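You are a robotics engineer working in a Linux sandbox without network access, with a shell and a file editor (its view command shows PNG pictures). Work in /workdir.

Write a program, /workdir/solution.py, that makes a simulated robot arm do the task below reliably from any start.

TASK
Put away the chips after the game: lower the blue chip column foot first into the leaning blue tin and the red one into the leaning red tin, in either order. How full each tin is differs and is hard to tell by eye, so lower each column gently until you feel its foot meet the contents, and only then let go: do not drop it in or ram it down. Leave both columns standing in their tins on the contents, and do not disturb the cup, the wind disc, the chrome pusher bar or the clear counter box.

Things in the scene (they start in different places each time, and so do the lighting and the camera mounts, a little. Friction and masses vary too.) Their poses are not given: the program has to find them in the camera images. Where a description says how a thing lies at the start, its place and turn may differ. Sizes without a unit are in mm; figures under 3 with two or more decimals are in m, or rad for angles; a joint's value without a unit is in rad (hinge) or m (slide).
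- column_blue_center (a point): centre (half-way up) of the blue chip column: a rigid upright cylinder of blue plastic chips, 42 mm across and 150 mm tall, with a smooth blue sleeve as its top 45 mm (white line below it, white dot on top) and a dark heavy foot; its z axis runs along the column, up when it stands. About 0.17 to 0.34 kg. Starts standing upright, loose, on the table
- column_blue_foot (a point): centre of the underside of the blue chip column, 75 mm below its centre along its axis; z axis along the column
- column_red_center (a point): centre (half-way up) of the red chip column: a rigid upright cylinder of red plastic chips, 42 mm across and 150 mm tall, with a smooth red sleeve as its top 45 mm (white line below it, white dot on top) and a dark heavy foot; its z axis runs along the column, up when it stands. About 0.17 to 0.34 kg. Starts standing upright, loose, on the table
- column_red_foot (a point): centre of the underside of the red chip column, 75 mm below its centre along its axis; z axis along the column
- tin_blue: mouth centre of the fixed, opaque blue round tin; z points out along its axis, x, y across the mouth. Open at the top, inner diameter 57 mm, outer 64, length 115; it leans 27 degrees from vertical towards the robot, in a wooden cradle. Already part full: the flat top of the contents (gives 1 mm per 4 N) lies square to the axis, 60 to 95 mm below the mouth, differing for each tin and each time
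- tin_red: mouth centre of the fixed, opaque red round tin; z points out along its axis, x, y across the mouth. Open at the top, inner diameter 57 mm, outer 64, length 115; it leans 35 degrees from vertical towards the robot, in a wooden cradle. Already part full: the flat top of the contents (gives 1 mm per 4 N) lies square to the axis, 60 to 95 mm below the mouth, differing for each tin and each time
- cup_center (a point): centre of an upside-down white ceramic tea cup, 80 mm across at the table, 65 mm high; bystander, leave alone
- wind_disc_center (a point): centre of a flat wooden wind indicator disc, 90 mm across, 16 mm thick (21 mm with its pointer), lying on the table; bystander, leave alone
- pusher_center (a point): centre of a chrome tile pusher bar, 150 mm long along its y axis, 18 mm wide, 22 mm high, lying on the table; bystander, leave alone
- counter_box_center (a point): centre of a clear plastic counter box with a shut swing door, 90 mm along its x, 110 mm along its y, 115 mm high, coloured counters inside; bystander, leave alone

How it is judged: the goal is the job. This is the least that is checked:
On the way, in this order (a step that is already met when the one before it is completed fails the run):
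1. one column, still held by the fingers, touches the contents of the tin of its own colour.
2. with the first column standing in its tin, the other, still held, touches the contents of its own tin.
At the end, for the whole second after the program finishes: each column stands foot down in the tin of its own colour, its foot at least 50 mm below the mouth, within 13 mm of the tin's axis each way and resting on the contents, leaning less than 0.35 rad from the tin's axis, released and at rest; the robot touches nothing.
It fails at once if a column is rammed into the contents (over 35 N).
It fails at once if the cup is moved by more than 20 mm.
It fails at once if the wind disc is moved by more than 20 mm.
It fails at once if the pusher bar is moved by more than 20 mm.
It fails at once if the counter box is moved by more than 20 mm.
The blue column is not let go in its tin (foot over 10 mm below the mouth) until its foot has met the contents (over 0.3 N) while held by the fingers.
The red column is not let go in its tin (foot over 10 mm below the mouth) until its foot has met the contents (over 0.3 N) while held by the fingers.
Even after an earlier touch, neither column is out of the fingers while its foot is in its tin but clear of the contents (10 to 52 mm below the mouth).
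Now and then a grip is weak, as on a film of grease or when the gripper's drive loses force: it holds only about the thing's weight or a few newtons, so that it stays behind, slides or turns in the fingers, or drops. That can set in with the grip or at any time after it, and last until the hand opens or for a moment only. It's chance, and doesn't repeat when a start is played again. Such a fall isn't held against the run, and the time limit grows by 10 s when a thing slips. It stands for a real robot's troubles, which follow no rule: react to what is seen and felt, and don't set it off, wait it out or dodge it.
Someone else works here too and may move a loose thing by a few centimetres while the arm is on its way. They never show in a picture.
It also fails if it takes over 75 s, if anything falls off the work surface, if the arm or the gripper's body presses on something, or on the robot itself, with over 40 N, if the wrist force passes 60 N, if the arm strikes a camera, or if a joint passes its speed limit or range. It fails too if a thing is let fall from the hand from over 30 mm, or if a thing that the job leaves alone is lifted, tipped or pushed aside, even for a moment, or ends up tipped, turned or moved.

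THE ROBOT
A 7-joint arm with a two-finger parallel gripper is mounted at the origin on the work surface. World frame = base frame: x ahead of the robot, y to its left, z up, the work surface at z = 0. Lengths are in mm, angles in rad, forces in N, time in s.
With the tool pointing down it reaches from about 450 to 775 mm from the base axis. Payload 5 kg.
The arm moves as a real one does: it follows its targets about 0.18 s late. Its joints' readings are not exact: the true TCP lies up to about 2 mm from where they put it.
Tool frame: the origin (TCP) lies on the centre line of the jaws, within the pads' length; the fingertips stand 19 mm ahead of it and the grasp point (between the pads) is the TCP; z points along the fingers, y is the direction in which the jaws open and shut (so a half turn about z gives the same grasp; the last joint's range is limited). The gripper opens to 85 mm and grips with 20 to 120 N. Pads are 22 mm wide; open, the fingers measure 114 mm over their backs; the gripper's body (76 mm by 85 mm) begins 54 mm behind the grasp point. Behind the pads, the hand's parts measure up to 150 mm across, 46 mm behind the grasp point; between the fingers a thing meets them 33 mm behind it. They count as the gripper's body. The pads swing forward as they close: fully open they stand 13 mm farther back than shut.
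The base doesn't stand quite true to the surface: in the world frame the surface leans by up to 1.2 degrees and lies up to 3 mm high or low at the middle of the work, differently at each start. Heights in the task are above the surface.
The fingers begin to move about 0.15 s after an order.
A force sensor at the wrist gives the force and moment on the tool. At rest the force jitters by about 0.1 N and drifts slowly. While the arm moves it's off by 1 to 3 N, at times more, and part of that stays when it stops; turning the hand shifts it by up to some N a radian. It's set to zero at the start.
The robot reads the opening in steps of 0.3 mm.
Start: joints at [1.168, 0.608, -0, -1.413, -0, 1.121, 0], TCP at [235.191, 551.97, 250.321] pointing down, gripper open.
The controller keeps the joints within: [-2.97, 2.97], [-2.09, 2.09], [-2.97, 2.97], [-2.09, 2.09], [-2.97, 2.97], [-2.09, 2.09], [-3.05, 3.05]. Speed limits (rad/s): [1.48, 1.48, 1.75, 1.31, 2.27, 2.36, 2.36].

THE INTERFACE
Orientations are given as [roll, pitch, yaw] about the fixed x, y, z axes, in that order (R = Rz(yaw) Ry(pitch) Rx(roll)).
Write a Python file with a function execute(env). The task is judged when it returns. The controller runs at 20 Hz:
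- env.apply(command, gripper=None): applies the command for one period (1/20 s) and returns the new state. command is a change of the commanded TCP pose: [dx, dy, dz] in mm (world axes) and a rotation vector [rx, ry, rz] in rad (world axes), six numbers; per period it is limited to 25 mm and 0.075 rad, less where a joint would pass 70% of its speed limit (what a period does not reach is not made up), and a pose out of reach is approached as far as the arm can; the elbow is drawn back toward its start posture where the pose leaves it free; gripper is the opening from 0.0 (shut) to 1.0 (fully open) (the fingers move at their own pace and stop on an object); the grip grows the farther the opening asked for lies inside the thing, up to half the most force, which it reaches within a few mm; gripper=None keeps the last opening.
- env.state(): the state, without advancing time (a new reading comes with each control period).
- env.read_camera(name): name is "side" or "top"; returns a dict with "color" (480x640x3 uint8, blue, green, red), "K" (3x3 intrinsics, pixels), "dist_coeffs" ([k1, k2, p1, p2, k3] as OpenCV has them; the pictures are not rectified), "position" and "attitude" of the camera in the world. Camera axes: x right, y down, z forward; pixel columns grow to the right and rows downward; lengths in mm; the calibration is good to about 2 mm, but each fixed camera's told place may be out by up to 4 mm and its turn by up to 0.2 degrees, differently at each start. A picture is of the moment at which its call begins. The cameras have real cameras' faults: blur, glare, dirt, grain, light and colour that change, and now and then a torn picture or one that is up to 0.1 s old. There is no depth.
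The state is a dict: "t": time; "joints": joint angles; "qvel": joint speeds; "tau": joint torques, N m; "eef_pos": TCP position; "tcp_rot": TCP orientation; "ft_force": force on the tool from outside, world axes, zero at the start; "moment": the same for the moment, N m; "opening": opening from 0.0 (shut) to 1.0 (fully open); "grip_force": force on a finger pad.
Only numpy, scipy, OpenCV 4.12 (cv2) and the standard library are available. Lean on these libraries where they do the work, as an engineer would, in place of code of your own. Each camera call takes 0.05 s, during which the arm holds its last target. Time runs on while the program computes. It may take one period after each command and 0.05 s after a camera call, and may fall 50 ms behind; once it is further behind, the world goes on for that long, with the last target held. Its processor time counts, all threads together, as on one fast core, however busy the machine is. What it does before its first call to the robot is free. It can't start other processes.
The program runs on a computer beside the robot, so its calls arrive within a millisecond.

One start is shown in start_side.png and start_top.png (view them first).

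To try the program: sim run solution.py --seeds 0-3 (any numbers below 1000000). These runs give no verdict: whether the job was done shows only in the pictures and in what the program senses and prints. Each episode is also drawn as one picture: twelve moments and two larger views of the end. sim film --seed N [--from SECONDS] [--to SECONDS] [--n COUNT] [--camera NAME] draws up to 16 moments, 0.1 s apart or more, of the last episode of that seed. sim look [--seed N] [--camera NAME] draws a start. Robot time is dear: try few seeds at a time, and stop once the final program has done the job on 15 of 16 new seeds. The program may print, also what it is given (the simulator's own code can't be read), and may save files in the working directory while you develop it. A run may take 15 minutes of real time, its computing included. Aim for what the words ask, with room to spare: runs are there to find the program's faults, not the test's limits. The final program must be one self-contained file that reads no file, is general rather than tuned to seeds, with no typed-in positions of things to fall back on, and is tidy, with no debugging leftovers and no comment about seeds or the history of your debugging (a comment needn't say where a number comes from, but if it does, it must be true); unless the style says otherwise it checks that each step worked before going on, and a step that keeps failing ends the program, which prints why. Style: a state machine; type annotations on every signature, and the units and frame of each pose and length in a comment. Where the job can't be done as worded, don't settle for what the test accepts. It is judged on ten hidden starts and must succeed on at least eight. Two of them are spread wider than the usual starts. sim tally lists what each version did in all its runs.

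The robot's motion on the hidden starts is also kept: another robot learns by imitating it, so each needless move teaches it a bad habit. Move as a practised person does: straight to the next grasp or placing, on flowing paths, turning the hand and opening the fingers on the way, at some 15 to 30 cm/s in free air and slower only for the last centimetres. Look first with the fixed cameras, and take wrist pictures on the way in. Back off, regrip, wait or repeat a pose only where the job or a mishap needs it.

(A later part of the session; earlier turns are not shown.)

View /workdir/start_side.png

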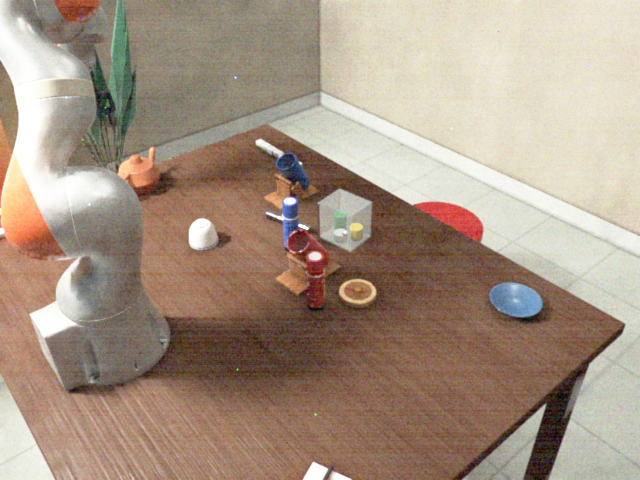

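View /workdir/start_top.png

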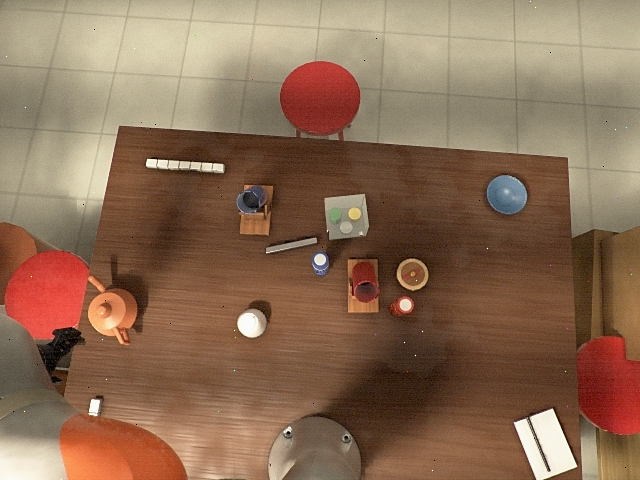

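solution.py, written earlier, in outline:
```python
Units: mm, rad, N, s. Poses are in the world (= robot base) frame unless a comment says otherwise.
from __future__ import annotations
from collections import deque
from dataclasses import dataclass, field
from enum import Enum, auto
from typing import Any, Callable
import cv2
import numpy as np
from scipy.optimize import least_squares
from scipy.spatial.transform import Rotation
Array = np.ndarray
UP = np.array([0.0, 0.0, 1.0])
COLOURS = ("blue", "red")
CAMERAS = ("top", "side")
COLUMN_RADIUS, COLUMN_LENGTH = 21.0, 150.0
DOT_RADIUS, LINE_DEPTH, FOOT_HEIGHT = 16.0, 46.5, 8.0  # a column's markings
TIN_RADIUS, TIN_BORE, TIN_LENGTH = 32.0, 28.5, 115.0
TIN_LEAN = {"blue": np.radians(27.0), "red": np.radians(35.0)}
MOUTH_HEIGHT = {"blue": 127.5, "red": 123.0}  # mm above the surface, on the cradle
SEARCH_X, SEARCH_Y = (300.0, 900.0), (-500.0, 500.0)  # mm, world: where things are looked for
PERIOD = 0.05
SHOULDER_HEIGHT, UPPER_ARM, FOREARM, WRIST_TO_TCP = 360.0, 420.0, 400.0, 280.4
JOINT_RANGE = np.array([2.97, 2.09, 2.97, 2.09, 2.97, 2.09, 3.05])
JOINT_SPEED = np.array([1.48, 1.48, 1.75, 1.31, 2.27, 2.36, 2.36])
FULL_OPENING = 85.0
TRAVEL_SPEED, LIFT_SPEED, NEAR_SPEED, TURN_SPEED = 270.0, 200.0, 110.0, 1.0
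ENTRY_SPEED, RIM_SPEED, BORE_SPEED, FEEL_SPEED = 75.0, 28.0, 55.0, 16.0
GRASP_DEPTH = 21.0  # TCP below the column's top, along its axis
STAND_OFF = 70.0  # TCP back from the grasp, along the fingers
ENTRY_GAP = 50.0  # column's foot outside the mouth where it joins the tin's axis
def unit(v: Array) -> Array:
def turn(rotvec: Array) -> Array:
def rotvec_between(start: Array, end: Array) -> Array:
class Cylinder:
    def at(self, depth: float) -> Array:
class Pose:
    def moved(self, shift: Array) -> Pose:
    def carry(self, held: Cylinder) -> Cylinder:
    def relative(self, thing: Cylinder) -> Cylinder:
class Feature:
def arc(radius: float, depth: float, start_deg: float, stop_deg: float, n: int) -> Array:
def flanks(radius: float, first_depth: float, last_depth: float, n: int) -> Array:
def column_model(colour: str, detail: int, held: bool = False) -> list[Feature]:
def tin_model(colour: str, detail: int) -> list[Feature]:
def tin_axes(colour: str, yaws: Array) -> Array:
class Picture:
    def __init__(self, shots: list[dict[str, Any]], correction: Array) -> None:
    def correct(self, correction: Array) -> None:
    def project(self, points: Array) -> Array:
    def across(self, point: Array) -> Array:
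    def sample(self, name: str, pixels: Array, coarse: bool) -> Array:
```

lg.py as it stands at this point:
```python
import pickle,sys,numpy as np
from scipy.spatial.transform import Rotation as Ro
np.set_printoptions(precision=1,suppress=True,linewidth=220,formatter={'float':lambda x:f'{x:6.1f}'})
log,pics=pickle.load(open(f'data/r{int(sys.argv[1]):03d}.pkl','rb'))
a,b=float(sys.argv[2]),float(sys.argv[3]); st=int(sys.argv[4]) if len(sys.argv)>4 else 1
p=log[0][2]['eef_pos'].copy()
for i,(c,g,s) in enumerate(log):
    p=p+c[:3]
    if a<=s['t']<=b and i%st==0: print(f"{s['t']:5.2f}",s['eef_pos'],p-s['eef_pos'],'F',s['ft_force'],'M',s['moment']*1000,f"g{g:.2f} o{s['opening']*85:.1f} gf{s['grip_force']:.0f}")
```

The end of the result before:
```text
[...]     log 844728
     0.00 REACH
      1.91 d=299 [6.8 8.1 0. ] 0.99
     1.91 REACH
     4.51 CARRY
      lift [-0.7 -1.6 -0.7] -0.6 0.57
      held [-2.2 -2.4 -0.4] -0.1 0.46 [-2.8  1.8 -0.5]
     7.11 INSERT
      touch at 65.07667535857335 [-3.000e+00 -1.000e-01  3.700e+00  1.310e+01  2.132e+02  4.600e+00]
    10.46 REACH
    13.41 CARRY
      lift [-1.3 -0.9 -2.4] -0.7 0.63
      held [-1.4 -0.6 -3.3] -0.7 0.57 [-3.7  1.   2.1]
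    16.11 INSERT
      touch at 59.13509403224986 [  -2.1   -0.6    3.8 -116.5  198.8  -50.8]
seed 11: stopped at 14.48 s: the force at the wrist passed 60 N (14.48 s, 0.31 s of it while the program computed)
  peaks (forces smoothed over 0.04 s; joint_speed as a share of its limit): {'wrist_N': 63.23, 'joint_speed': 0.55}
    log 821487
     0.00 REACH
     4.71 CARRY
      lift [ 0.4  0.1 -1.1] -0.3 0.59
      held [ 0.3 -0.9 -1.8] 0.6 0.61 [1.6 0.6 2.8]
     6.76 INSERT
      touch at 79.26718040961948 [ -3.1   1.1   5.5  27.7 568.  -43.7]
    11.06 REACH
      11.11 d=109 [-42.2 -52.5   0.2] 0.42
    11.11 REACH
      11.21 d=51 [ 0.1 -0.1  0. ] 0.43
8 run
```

```bash
cd /workdir; cat > shots.py <<'E'
import pickle,sys,cv2,numpy as np
from view0 import proj
log,pics=pickle.load(open(f'data/r{int(sys.argv[1]):03d}.pkl','rb'))
a,b=float(sys.argv[2]),float(sys.argv[3]);T=[]
for n,s,c in pics:
    if a<=s['t']<=b:
        u,v=proj(c,[560,0,90])[0].astype(int)
        im=cv2.resize(c['color'][max(v-120,0):max(v-120,0)+240,u-160:u+160],None,fx=2,fy=2,interpolation=cv2.INTER_CUBIC)
        cv2.putText(im,f"{n} {s['t']:.2f}",(5,20),0,.7,(0,255,255),2);T.append(im)
T=T[:12]
while len(T)%3:T.append(T[0]*0)
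cv2.imwrite('pics/s.png',np.vstack([np.hstack(T[i:i+3]) for i in range(0,len(T),3)]))
E
head -6 view.py > view0.py; python3 shots.py 821487 0.2 15; python3 lg.py 821487 13 15 2; python3 lg.py 519525 12 15 2
```

View /workdir/pics/s.png

```text
13.01 [ 517.3  -63.7  216.9] [   0.2    6.1    0.2] F [  -0.4   -0.3    0.9] M [ 419.9   -3.3    2.1] g1.00 o84.9 gf0
13.11 [ 517.3  -60.2  216.9] [   0.2    6.1    0.2] F [  -1.0   -0.7    1.3] M [ 449.5    9.7   10.1] g1.00 o84.9 gf0
13.21 [ 517.3  -56.7  217.0] [   0.2    6.1    0.1] F [  -0.5   -0.3    0.9] M [ 486.6   35.4    5.5] g1.00 o84.9 gf0
13.31 [ 517.3  -53.3  217.0] [   0.1    6.2    0.1] F [   0.9    0.3    0.4] M [ 505.3   51.0    6.4] g1.00 o84.9 gf0
13.41 [ 517.3  -49.8  217.0] [   0.1    6.2    0.1] F [   0.1    0.2   -0.1] M [ 537.3   79.2    5.5] g1.00 o84.9 gf0
13.51 [ 517.3  -46.3  217.0] [   0.1    6.2    0.1] F [  -0.7   -1.0    0.9] M [ 560.5   97.0    7.0] g1.00 o84.9 gf0
13.61 [ 517.3  -42.9  217.0] [   0.1    6.1   -0.5] F [  -0.7    0.5    0.5] M [ 582.7  128.7   12.6] g1.00 o84.9 gf0
13.71 [ 517.4  -39.5  216.5] [   0.0    5.4   -4.8] F [  -0.4   -0.2    0.5] M [ 580.5  157.8    4.0] g1.00 o84.9 gf0
13.81 [ 517.4  -36.5  213.7] [   0.2    3.5  -10.7] F [  -1.4    1.0    1.8] M [ 595.5  187.1    8.7] g1.00 o84.9 gf0
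13.91 [ 517.6  -34.5  207.7] [   0.8    0.3  -15.5] F [   1.2    0.8    0.7] M [ 619.1  212.1   -0.1] g1.00 o84.9 gf0
14.01 [ 518.2  -34.4  198.7] [   1.6   -3.4  -19.1] F [  -0.1    1.6    1.8] M [ 630.5  225.5    8.4] g1.00 o84.9 gf0
14.11 [ 519.2  -36.3  187.9] [   2.4   -6.8  -18.7] F [  -0.8    1.4    0.4] M [ 641.8  238.0   -1.3] g1.00 o84.9 gf0
14.21 [ 520.7  -40.1  177.1] [   3.2   -9.1  -16.8] F [  -0.6    0.1   -0.1] M [ 636.8  239.0   -3.8] g1.00 o84.9 gf0
14.31 [ 522.6  -45.3  167.3] [   3.5  -10.1  -15.8] F [   0.3    0.8   -0.4] M [ 622.9  229.3    3.9] g1.00 o84.9 gf0
14.41 [ 524.7  -51.0  158.1] [   3.6  -10.2  -15.1] F [  -0.3    0.5    0.3] M [ 622.4  226.6    1.2] g1.00 o84.9 gf0
12.01 [ 620.0   17.6  221.2] [ -12.0  -42.2   -4.8] F [   0.0   -1.0    1.5] M [ -12.8  165.0   17.0] g1.00 o84.9 gf0
12.11 [ 613.5   -6.8  218.3] [ -12.4  -43.7   -5.1] F [  -1.0    1.9   -2.0] M [  -9.2  114.5   -0.6] g1.00 o84.9 gf0
12.21 [ 606.7  -32.1  215.0] [ -12.6  -44.3   -5.2] F [  -1.0   -1.9   -1.2] M [   4.3   62.6    7.4] g1.00 o84.9 gf0
12.36 [ 597.6  -65.5  210.9] [ -10.5  -36.8   -4.4] F [  -0.3    0.6    0.6] M [  63.9   -1.7    7.3] g1.00 o84.9 gf0
12.46 [ 591.8  -86.6  208.2] [ -11.6  -41.5   -5.0] F [  -1.0    1.1    0.8] M [ 100.3  -38.0   11.4] g1.00 o84.9 gf0
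12.61 [ 583.4 -117.8  204.2] [  -9.6  -33.3   -5.2] F [  -0.0    0.9   -1.2] M [ 119.2 -119.1    6.6] g1.00 o84.9 gf0
12.71 [ 578.1 -136.8  201.0] [  -9.5  -31.3   -8.1] F [   0.3   -0.5   -0.8] M [ 110.3 -149.3    4.3] g1.00 o84.9 gf0
12.86 [ 570.6 -161.7  193.8] [  -6.1  -17.3   -8.8] F [   0.2   -1.6   -0.1] M [ 100.5 -189.2   10.8] g1.00 o84.9 gf0
12.96 [ 567.1 -171.8  188.6] [  -5.4  -12.1  -13.2] F [   0.1   -0.7    0.5] M [ 140.4 -212.8   14.6] g1.00 o84.9 gf0
13.06 [ 564.1 -178.9  181.0] [  -4.6   -6.8  -16.3] F [  -0.1   -0.2    0.3] M [ 147.7 -219.5   11.2] g1.00 o84.9 gf0
13.21 [ 560.3 -184.3  167.5] [  -2.9   -3.1  -11.4] F [  -1.2   -2.1   -0.7] M [ 185.6 -235.1   15.7] g1.00 o84.9 gf0
13.36 [ 558.0 -186.7  159.1] [  -2.2   -2.0   -4.0] F [  -0.6   -0.8   -0.9] M [ 191.4 -245.0    8.6] g1.00 o84.9 gf0
13.46 [ 556.7 -187.8  156.7] [  -2.0   -2.0    2.1] F [  -0.5   -0.1   -1.3] M [ 194.6 -242.2    6.7] g1.00 o84.9 gf0
13.56 [ 555.5 -188.9  157.9] [  -1.4   -2.0    8.6] F [  -0.6    0.1   -1.5] M [ 195.8 -251.7   13.3] g1.00 o84.9 gf0
13.66 [ 554.6 -190.0  162.7] [  -0.9   -2.0   13.3] F [  -0.3   -0.3   -1.7] M [ 183.3 -251.0   13.2] g1.00 o84.9 gf0
13.76 [ 554.1 -191.3  170.1] [  -0.8   -2.4   11.8] F [   0.1    0.5   -0.7] M [ 170.2 -253.9   -1.2] g1.00 o84.9 gf0
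13.86 [ 553.6 -192.7  177.0] [  -0.8   -2.7    9.8] F [  -0.2   -0.1   -0.2] M [ 152.8 -261.5    6.8] g1.00 o84.9 gf0
13.96 [ 553.1 -194.4  182.6] [  -1.1   -2.6    7.1] F [   0.2   -0.5   -0.3] M [ 131.9 -277.8   12.6] g1.00 o84.9 gf0
14.06 [ 552.4 -196.0  186.6] [  -1.8   -2.3    2.1] F [  -0.1   -0.7    0.8] M [  96.5 -283.2   10.4] g1.00 o84.9 gf0
14.16 [ 551.4 -197.3  187.8] [  -2.7   -1.8   -3.9] F [   0.0   -0.6    0.1] M [  63.6 -292.2    9.2] g1.00 o84.9 gf0
14.26 [ 549.8 -198.5  185.5] [  -3.8   -1.3  -10.4] F [  -0.7   -0.5   -0.1] M [  51.8 -291.6    8.5] g1.00 o84.9 gf0
14.36 [ 547.7 -199.3  179.6] [  -4.5   -1.0  -15.1] F [   0.5   -0.5    0.3] M [  49.8 -291.8   13.5] g1.00 o84.9 gf0
14.46 [ 545.2 -199.9  171.0] [  -4.9   -0.9  -17.1] F [  -0.0   -0.6   -0.1] M [  55.7 -306.3   13.0] g1.00 o84.9 gf0
14.56 [ 542.4 -200.4  161.2] [  -4.8   -0.8  -17.3] F [   0.9    0.1   -0.5] M [  59.7 -288.8    2.4] g1.00 o84.9 gf0
14.66 [ 539.7 -200.9  151.2] [  -4.1   -0.6  -14.9] F [  -0.8   -0.6   -0.2] M [  55.3 -297.4    7.8] g1.00 o84.9 gf0
14.76 [ 537.3 -201.3  142.6] [  -3.1   -0.5  -11.2] F [  -0.6   -0.7   -1.0] M [  55.9 -299.1   15.2] g1.00 o84.9 gf0
14.86 [ 535.5 -201.6  136.1] [  -1.9   -0.3   -6.9] F [  -0.6   -0.9    0.3] M [  53.3 -295.0   10.8] g1.00 o84.9 gf0
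14.96 [ 534.3 -201.7  132.0] [  -0.8   -0.1   -3.0] F [  -0.2   -0.4   -1.0] M [  51.0 -293.1   15.5] g1.00 o84.9 gf0
```

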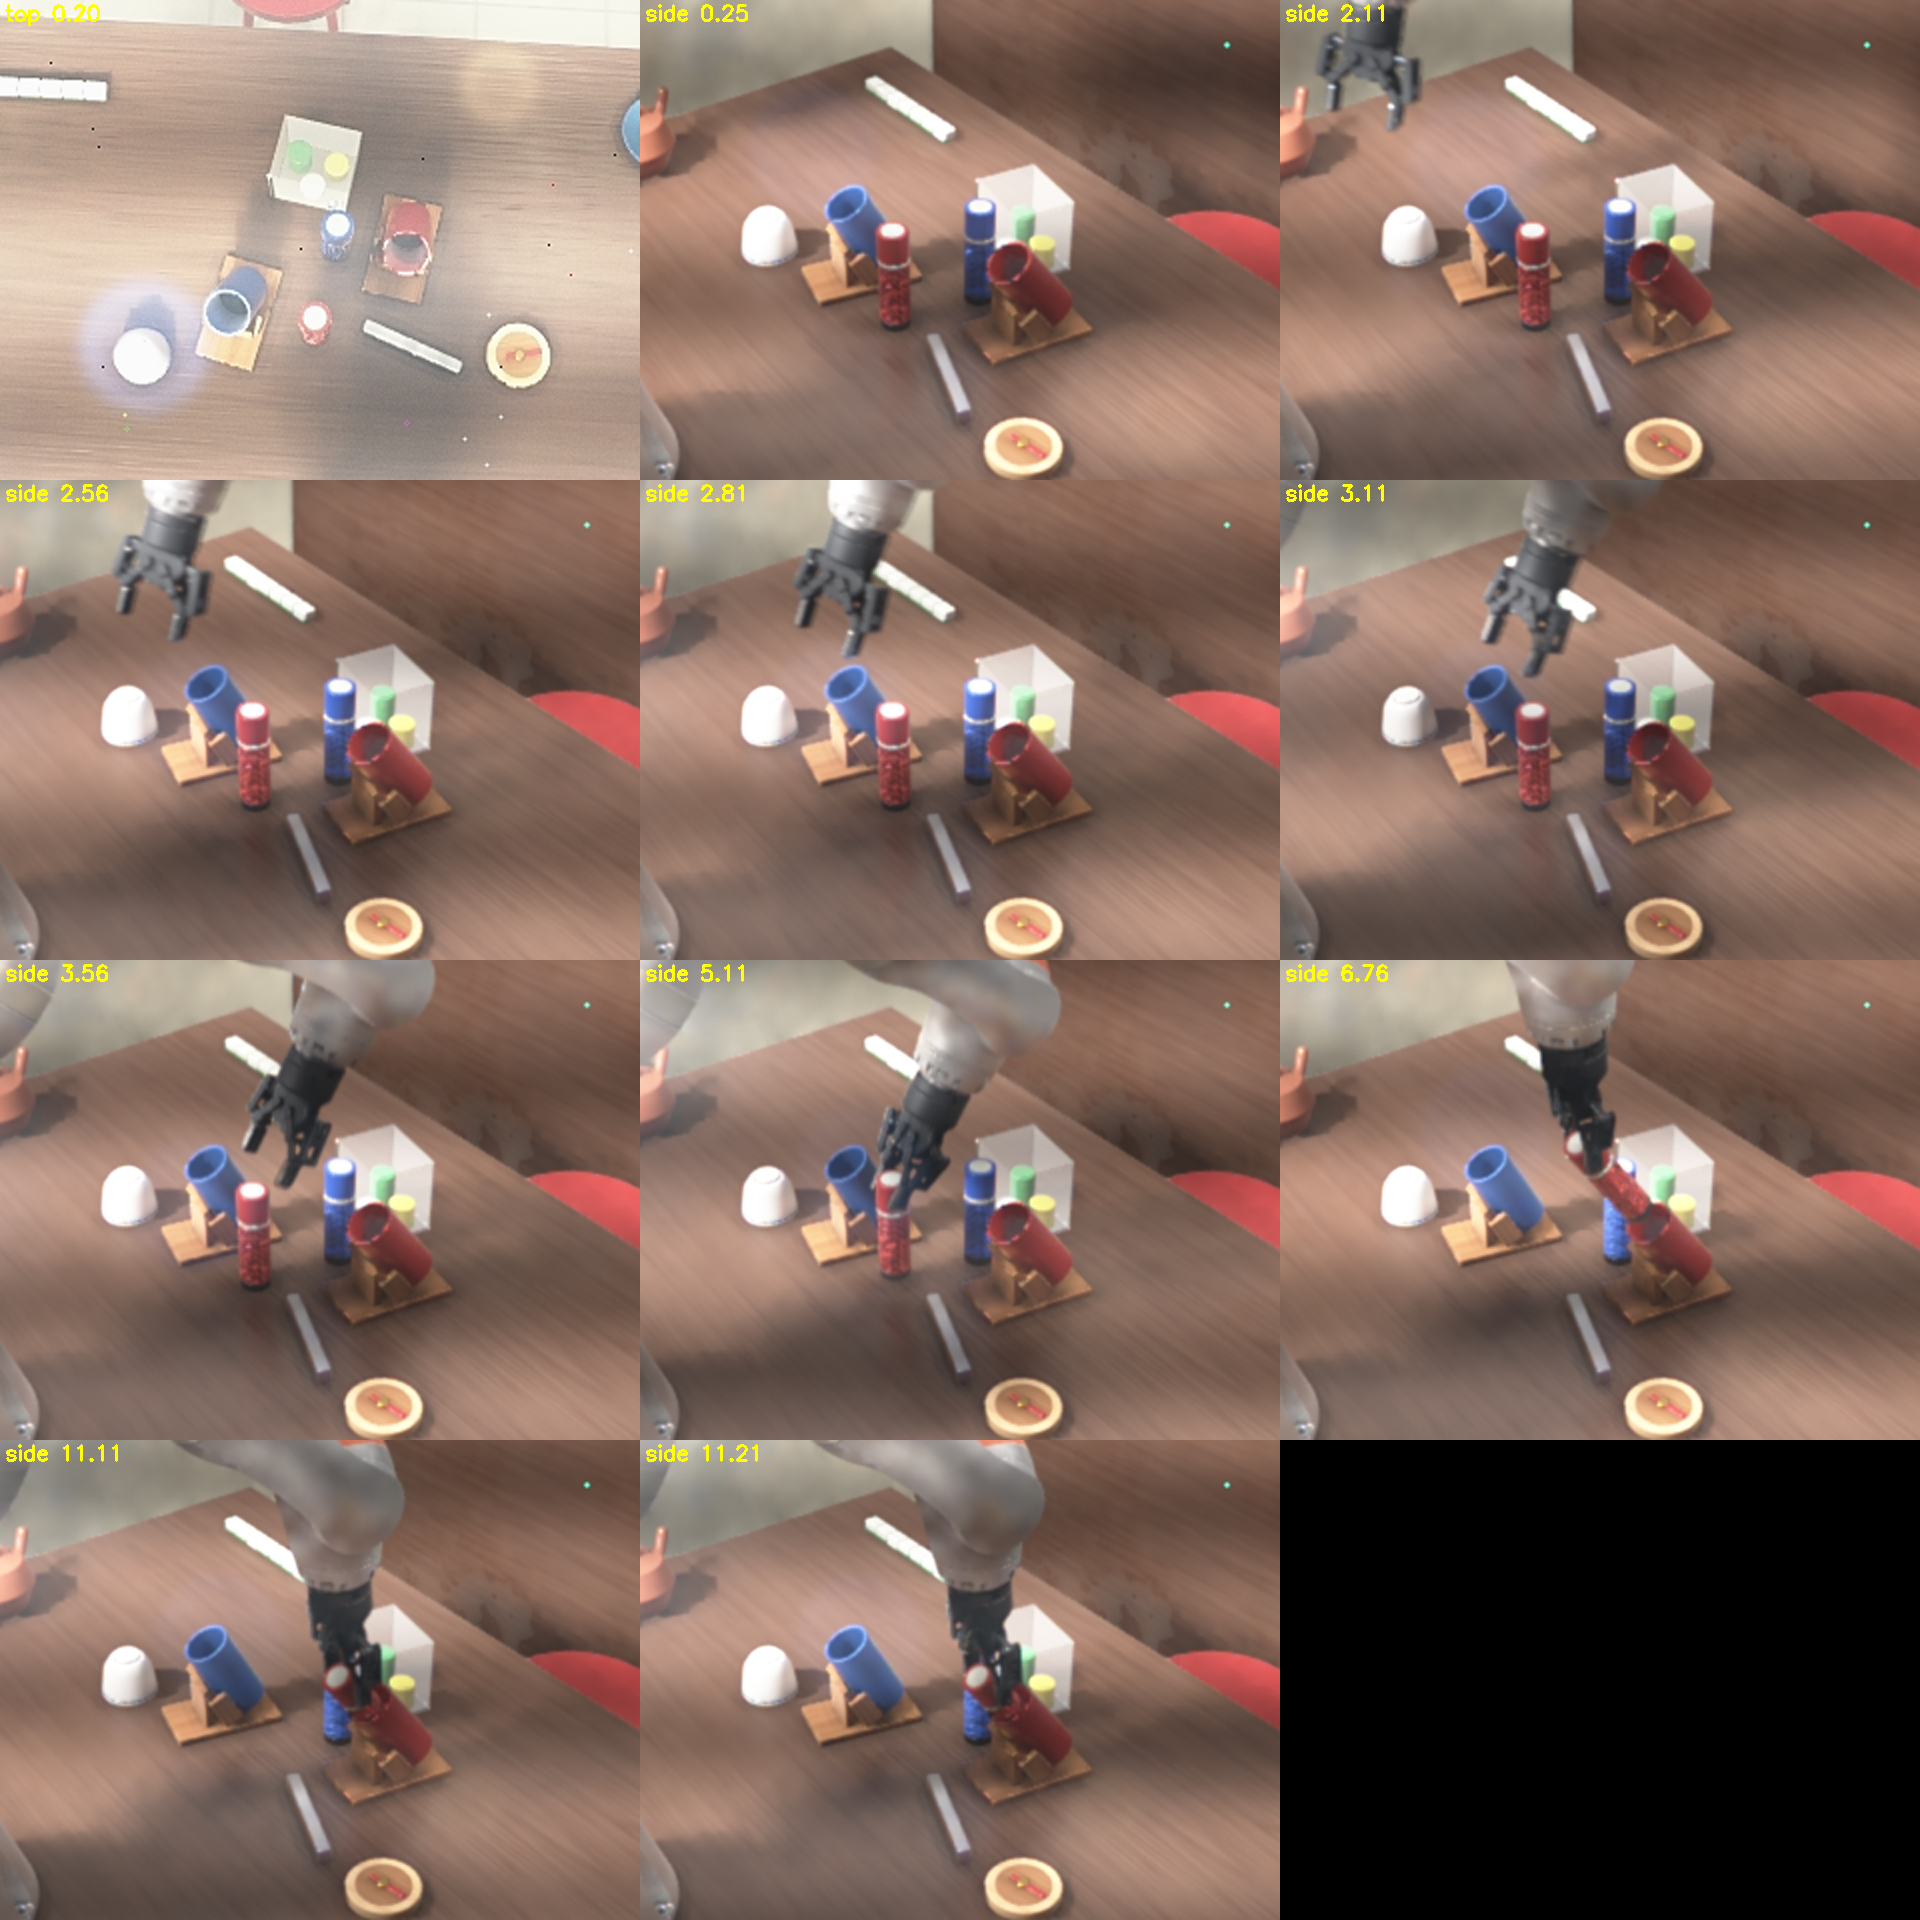

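```bash
cd /workdir; cat > t4.py <<'E'
from solution import *
import solution as S, pickle,sys
np.set_printoptions(precision=2,suppress=True,linewidth=200)
log,pics=pickle.load(open(f'data/r{sys.argv[1]}.pkl','rb'))
P=[Picture([c for n,s,c in pics[:6] if n==k],np.zeros(6)) for k in CAMERAS]
f=S.fit_in_each;F=[]
def g(*a):
    r=f(*a);print(a[2],r);F.append(r);return r
S.fit_in_each=g
s=find_scene(P);print(s.columns)
T=[]
for i,p in enumerate(P):
  for r in F:
    u,v=r[0][i].astype(int); im=cv2.resize(p.image[v-25:v+25,u-25:u+25],None,fx=8,fy=8,interpolation=cv2.INTER_CUBIC)
    cv2.circle(im,tuple(((r[0][i]-[u-25,v-25]+.5)*8).astype(int).tolist()),3,(0,255,0),-1);T.append(im)
cv2.imwrite('pics/s.png',np.vstack([np.hstack(T[:4]),np.hstack(T[4:])]))
E
python3 t4.py 844728
cat > probe.txt <<'E'
_ins=Job.insert
def _probe(self):
    arm,tin=self.arm,self.scene.tins[self.colour]
    fr=frames_along(tin.axis,np.zeros(1))[0]
    base=arm.route[-1][0].moved(105*tin.axis)
    res=[]
    for depth in (12,50):
        c=base.moved(-depth*tin.axis); arm.follow([(c,28)])
        while arm.busy: arm.step()
        r=[]
        for d in (fr[:,0],-fr[:,0],fr[:,1],-fr[:,1]):
            arm.wait(.2); f0=arm.wrench
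            arm.follow([(c.moved(16*d),12)])
            while arm.busy and -(arm.wrench-f0)[:3]@d<2.5: arm.step()
            r.append((arm.pose.p-c.p)@d); arm.halt(arm.pose); arm.follow([(c,40)])
            while arm.busy: arm.step()
        print('  probe',depth,'centre',round((r[0]-r[1])/2,1),round((r[2]-r[3])/2,1),'width',round(r[0]+r[1],1),round(r[2]+r[3],1),'applied',((base.p-self.mouth.p)@fr)[:2].round(1))
    arm.wait(.3); f0=arm.wrench; arm.follow([(base.moved(-105*tin.axis),16)])
    while arm.busy and (arm.wrench-f0)[:3]@tin.axis<4: arm.step()
    arm.halt(arm.pose); arm.wait(.3)
    self.scene.columns[self.colour]=in_tin(tin,70)
    return State.RELEASE
Job.insert=_probe
E
cat solution.py probe.txt wrap.txt > dev.py; sim run dev.py --seeds 4,5,6,12,13,14 | grep -E "seed|peaks|probe|log|held|Stop"
```

View /workdir/pics/s.png

```text
[651.  166.  127.5] (array([[263.68, 199.39],
       [295.3 , 181.01]]), -0.11746418701403283, array([0.83, 0.7 ]))
[ 552. -221.  123.] (array([[408.07, 242.  ],
       [356.39, 265.05]]), 0.23455118362620914, array([0.74, 0.63]))
[ 408. -113.  150.] (array([[368.48, 294.02],
       [280.42, 255.18]]), -0.011217200827354445, array([0.8 , 1.04]))
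[471.  67. 150.] (array([[303.98, 274.39],
       [262.08, 212.46]]), -0.10813167211236523, array([0.62, 1.01]))
{'blue': Cylinder(top=array([ 407.85, -116.85,  151.03]), axis=array([ 0.01, -0.01,  1.  ])), 'red': Cylinder(top=array([464.15,  48.65, 151.82]), axis=array([ 0.01, -0.01,  1.  ]))}
seed 4: ran (53.45 s, 0.25 s of it while the program computed)
  peaks (forces smoothed over 0.04 s; joint_speed as a share of its limit): {'wrist_N': 8.58, 'joint_speed': 0.37}
    log 78379
      held [-1.5 -0.3 -4.8] -1.7 0.66 [-6.1  1.2  1.8]
      probe 12 centre -0.3 1.5 width 16.2 14.8 applied [ 4.  -0.3]
      probe 50 centre -1.0 1.2 width 14.6 14.2 applied [ 4.  -0.3]
      held [-2.6 -0.6 -2.6] -1.1 0.75 [-5.5  1.5  0.8]
      probe 12 centre -1.1 1.5 width 15.7 14.5 applied [ 4.7 -0.6]
      probe 50 centre -1.6 1.0 width 14.6 13.0 applied [ 4.7 -0.6]
seed 5: ran (51.86 s, 0.26 s of it while the program computed)
  peaks (forces smoothed over 0.04 s; joint_speed as a share of its limit): {'wrist_N': 8.63, 'joint_speed': 0.52}
    log 23128
      held [-0.9 -0.1  0.8] 0.7 0.62 [ 0.9  0.  -0.1]
      probe 12 centre 6.6 -0.0 width 15.3 8.0 applied [-0.8 -0.1]
      probe 50 centre 5.6 -0.8 width 13.3 8.6 applied [-0.8 -0.1]
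      held [ 0.4 -0.3 -3.5] -0.6 0.79 [-1.9  0.8  2.6]
      probe 12 centre -0.7 -1.3 width 15.4 15.0 applied [ 0.2 -0.3]
      probe 50 centre -0.4 -1.2 width 14.7 14.3 applied [ 0.2 -0.3]
seed 6: ran (54.91 s, 0.21 s of it while the program computed)
  peaks (forces smoothed over 0.04 s; joint_speed as a share of its limit): {'wrist_N': 8.53, 'joint_speed': 0.57}
    log 139787
      held [-2.4 -0.4 -3.5] -1.1 0.72 [-5.2  0.7  1.6]
      probe 12 centre -0.7 0.0 width 15.2 14.3 applied [ 3.4 -0.4]
      probe 50 centre -1.0 -0.3 width 14.6 13.5 applied [ 3.4 -0.4]
      held [-1.8 -1.1 -1.4] -1.2 0.73 [-4.9  1.2 -0.4]
      probe 12 centre -1.9 -0.6 width 15.2 14.0 applied [ 4.6 -1.1]
      probe 50 centre -1.8 -0.6 width 14.6 12.8 applied [ 4.6 -1.1]
seed 12: ran (52.62 s, 0.27 s of it while the program computed)
  peaks (forces smoothed over 0.04 s; joint_speed as a share of its limit): {'wrist_N': 7.53, 'joint_speed': 0.49}
    log 2963
      held [ -4.7  -0.9 -10.6] 0.4 0.58 [-5.6  1.7  9.9]
      probe 12 centre -2.4 -0.9 width 16.3 13.6 applied [ 0.6 -0.9]
      probe 50 centre -1.9 -1.8 width 15.1 13.1 applied [ 0.6 -0.9]
      held [-4.7  0.  -4.4] 1.6 0.67 [-2.4  0.3  5. ]
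      probe 12 centre -0.2 -5.7 width 11.7 14.7 applied [-0.9  0. ]
      probe 50 centre 0.3 -6.5 width 10.5 13.6 applied [-0.9  0. ]
seed 13: ran (53.42 s, 0.22 s of it while the program computed)
  peaks (forces smoothed over 0.04 s; joint_speed as a share of its limit): {'wrist_N': 8.01, 'joint_speed': 0.59}; upsets: ['column_blue was moved 32 mm at 2.4 s']
    log 125108
      held [-0.8 -0.3 -2. ] -0.1 0.73 [-1.2  0.4  1.8]
      probe 12 centre 0.7 0.3 width 15.7 14.7 applied [ 0.3 -0.3]
      probe 50 centre -0.1 -0.5 width 15.1 14.2 applied [ 0.3 -0.3]
      held [-1.5 -0.1 -2.6] -0.5 0.76 [-3.2  0.8  1.2]
      probe 12 centre 0.8 -2.8 width 14.8 14.5 applied [ 2.  -0.1]
      probe 50 centre 0.4 -3.2 width 14.0 14.2 applied [ 2.  -0.1]
seed 14: ran (53.48 s, 0.23 s of it while the program computed)
  peaks (forces smoothed over 0.04 s; joint_speed as a share of its limit): {'wrist_N': 8.67, 'joint_speed': 0.47}
    log 844439
      held [-1.1 -2.2 -1.4] 1.2 0.47 [0.9 2.4 2.5]
      probe 12 centre 1.7 1.6 width 16.4 13.6 applied [-2.3 -2.2]
      probe 50 centre 1.7 1.0 width 15.2 13.3 applied [-2.3 -2.2]
      held [-3.5 -1.3 -2.2] 0.8 0.61 [-2.3  1.1  2.6]
      probe 12 centre 1.3 -1.9 width 15.7 14.2 applied [ 0.3 -1.3]
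      probe 50 centre 1.3 -2.1 width 14.6 13.5 applied [ 0.3 -1.3]
seed 4 drawn, picture: /workdir/pics/film_38_4.png
seed 5 drawn, picture: /workdir/pics/film_38_5.png
seed 6 drawn, picture: /workdir/pics/film_38_6.png
seed 12 drawn, picture: /workdir/pics/film_38_12.png
seed 13 drawn, picture: /workdir/pics/film_38_13.png
seed 14 drawn, picture: /workdir/pics/film_38_14.png
```

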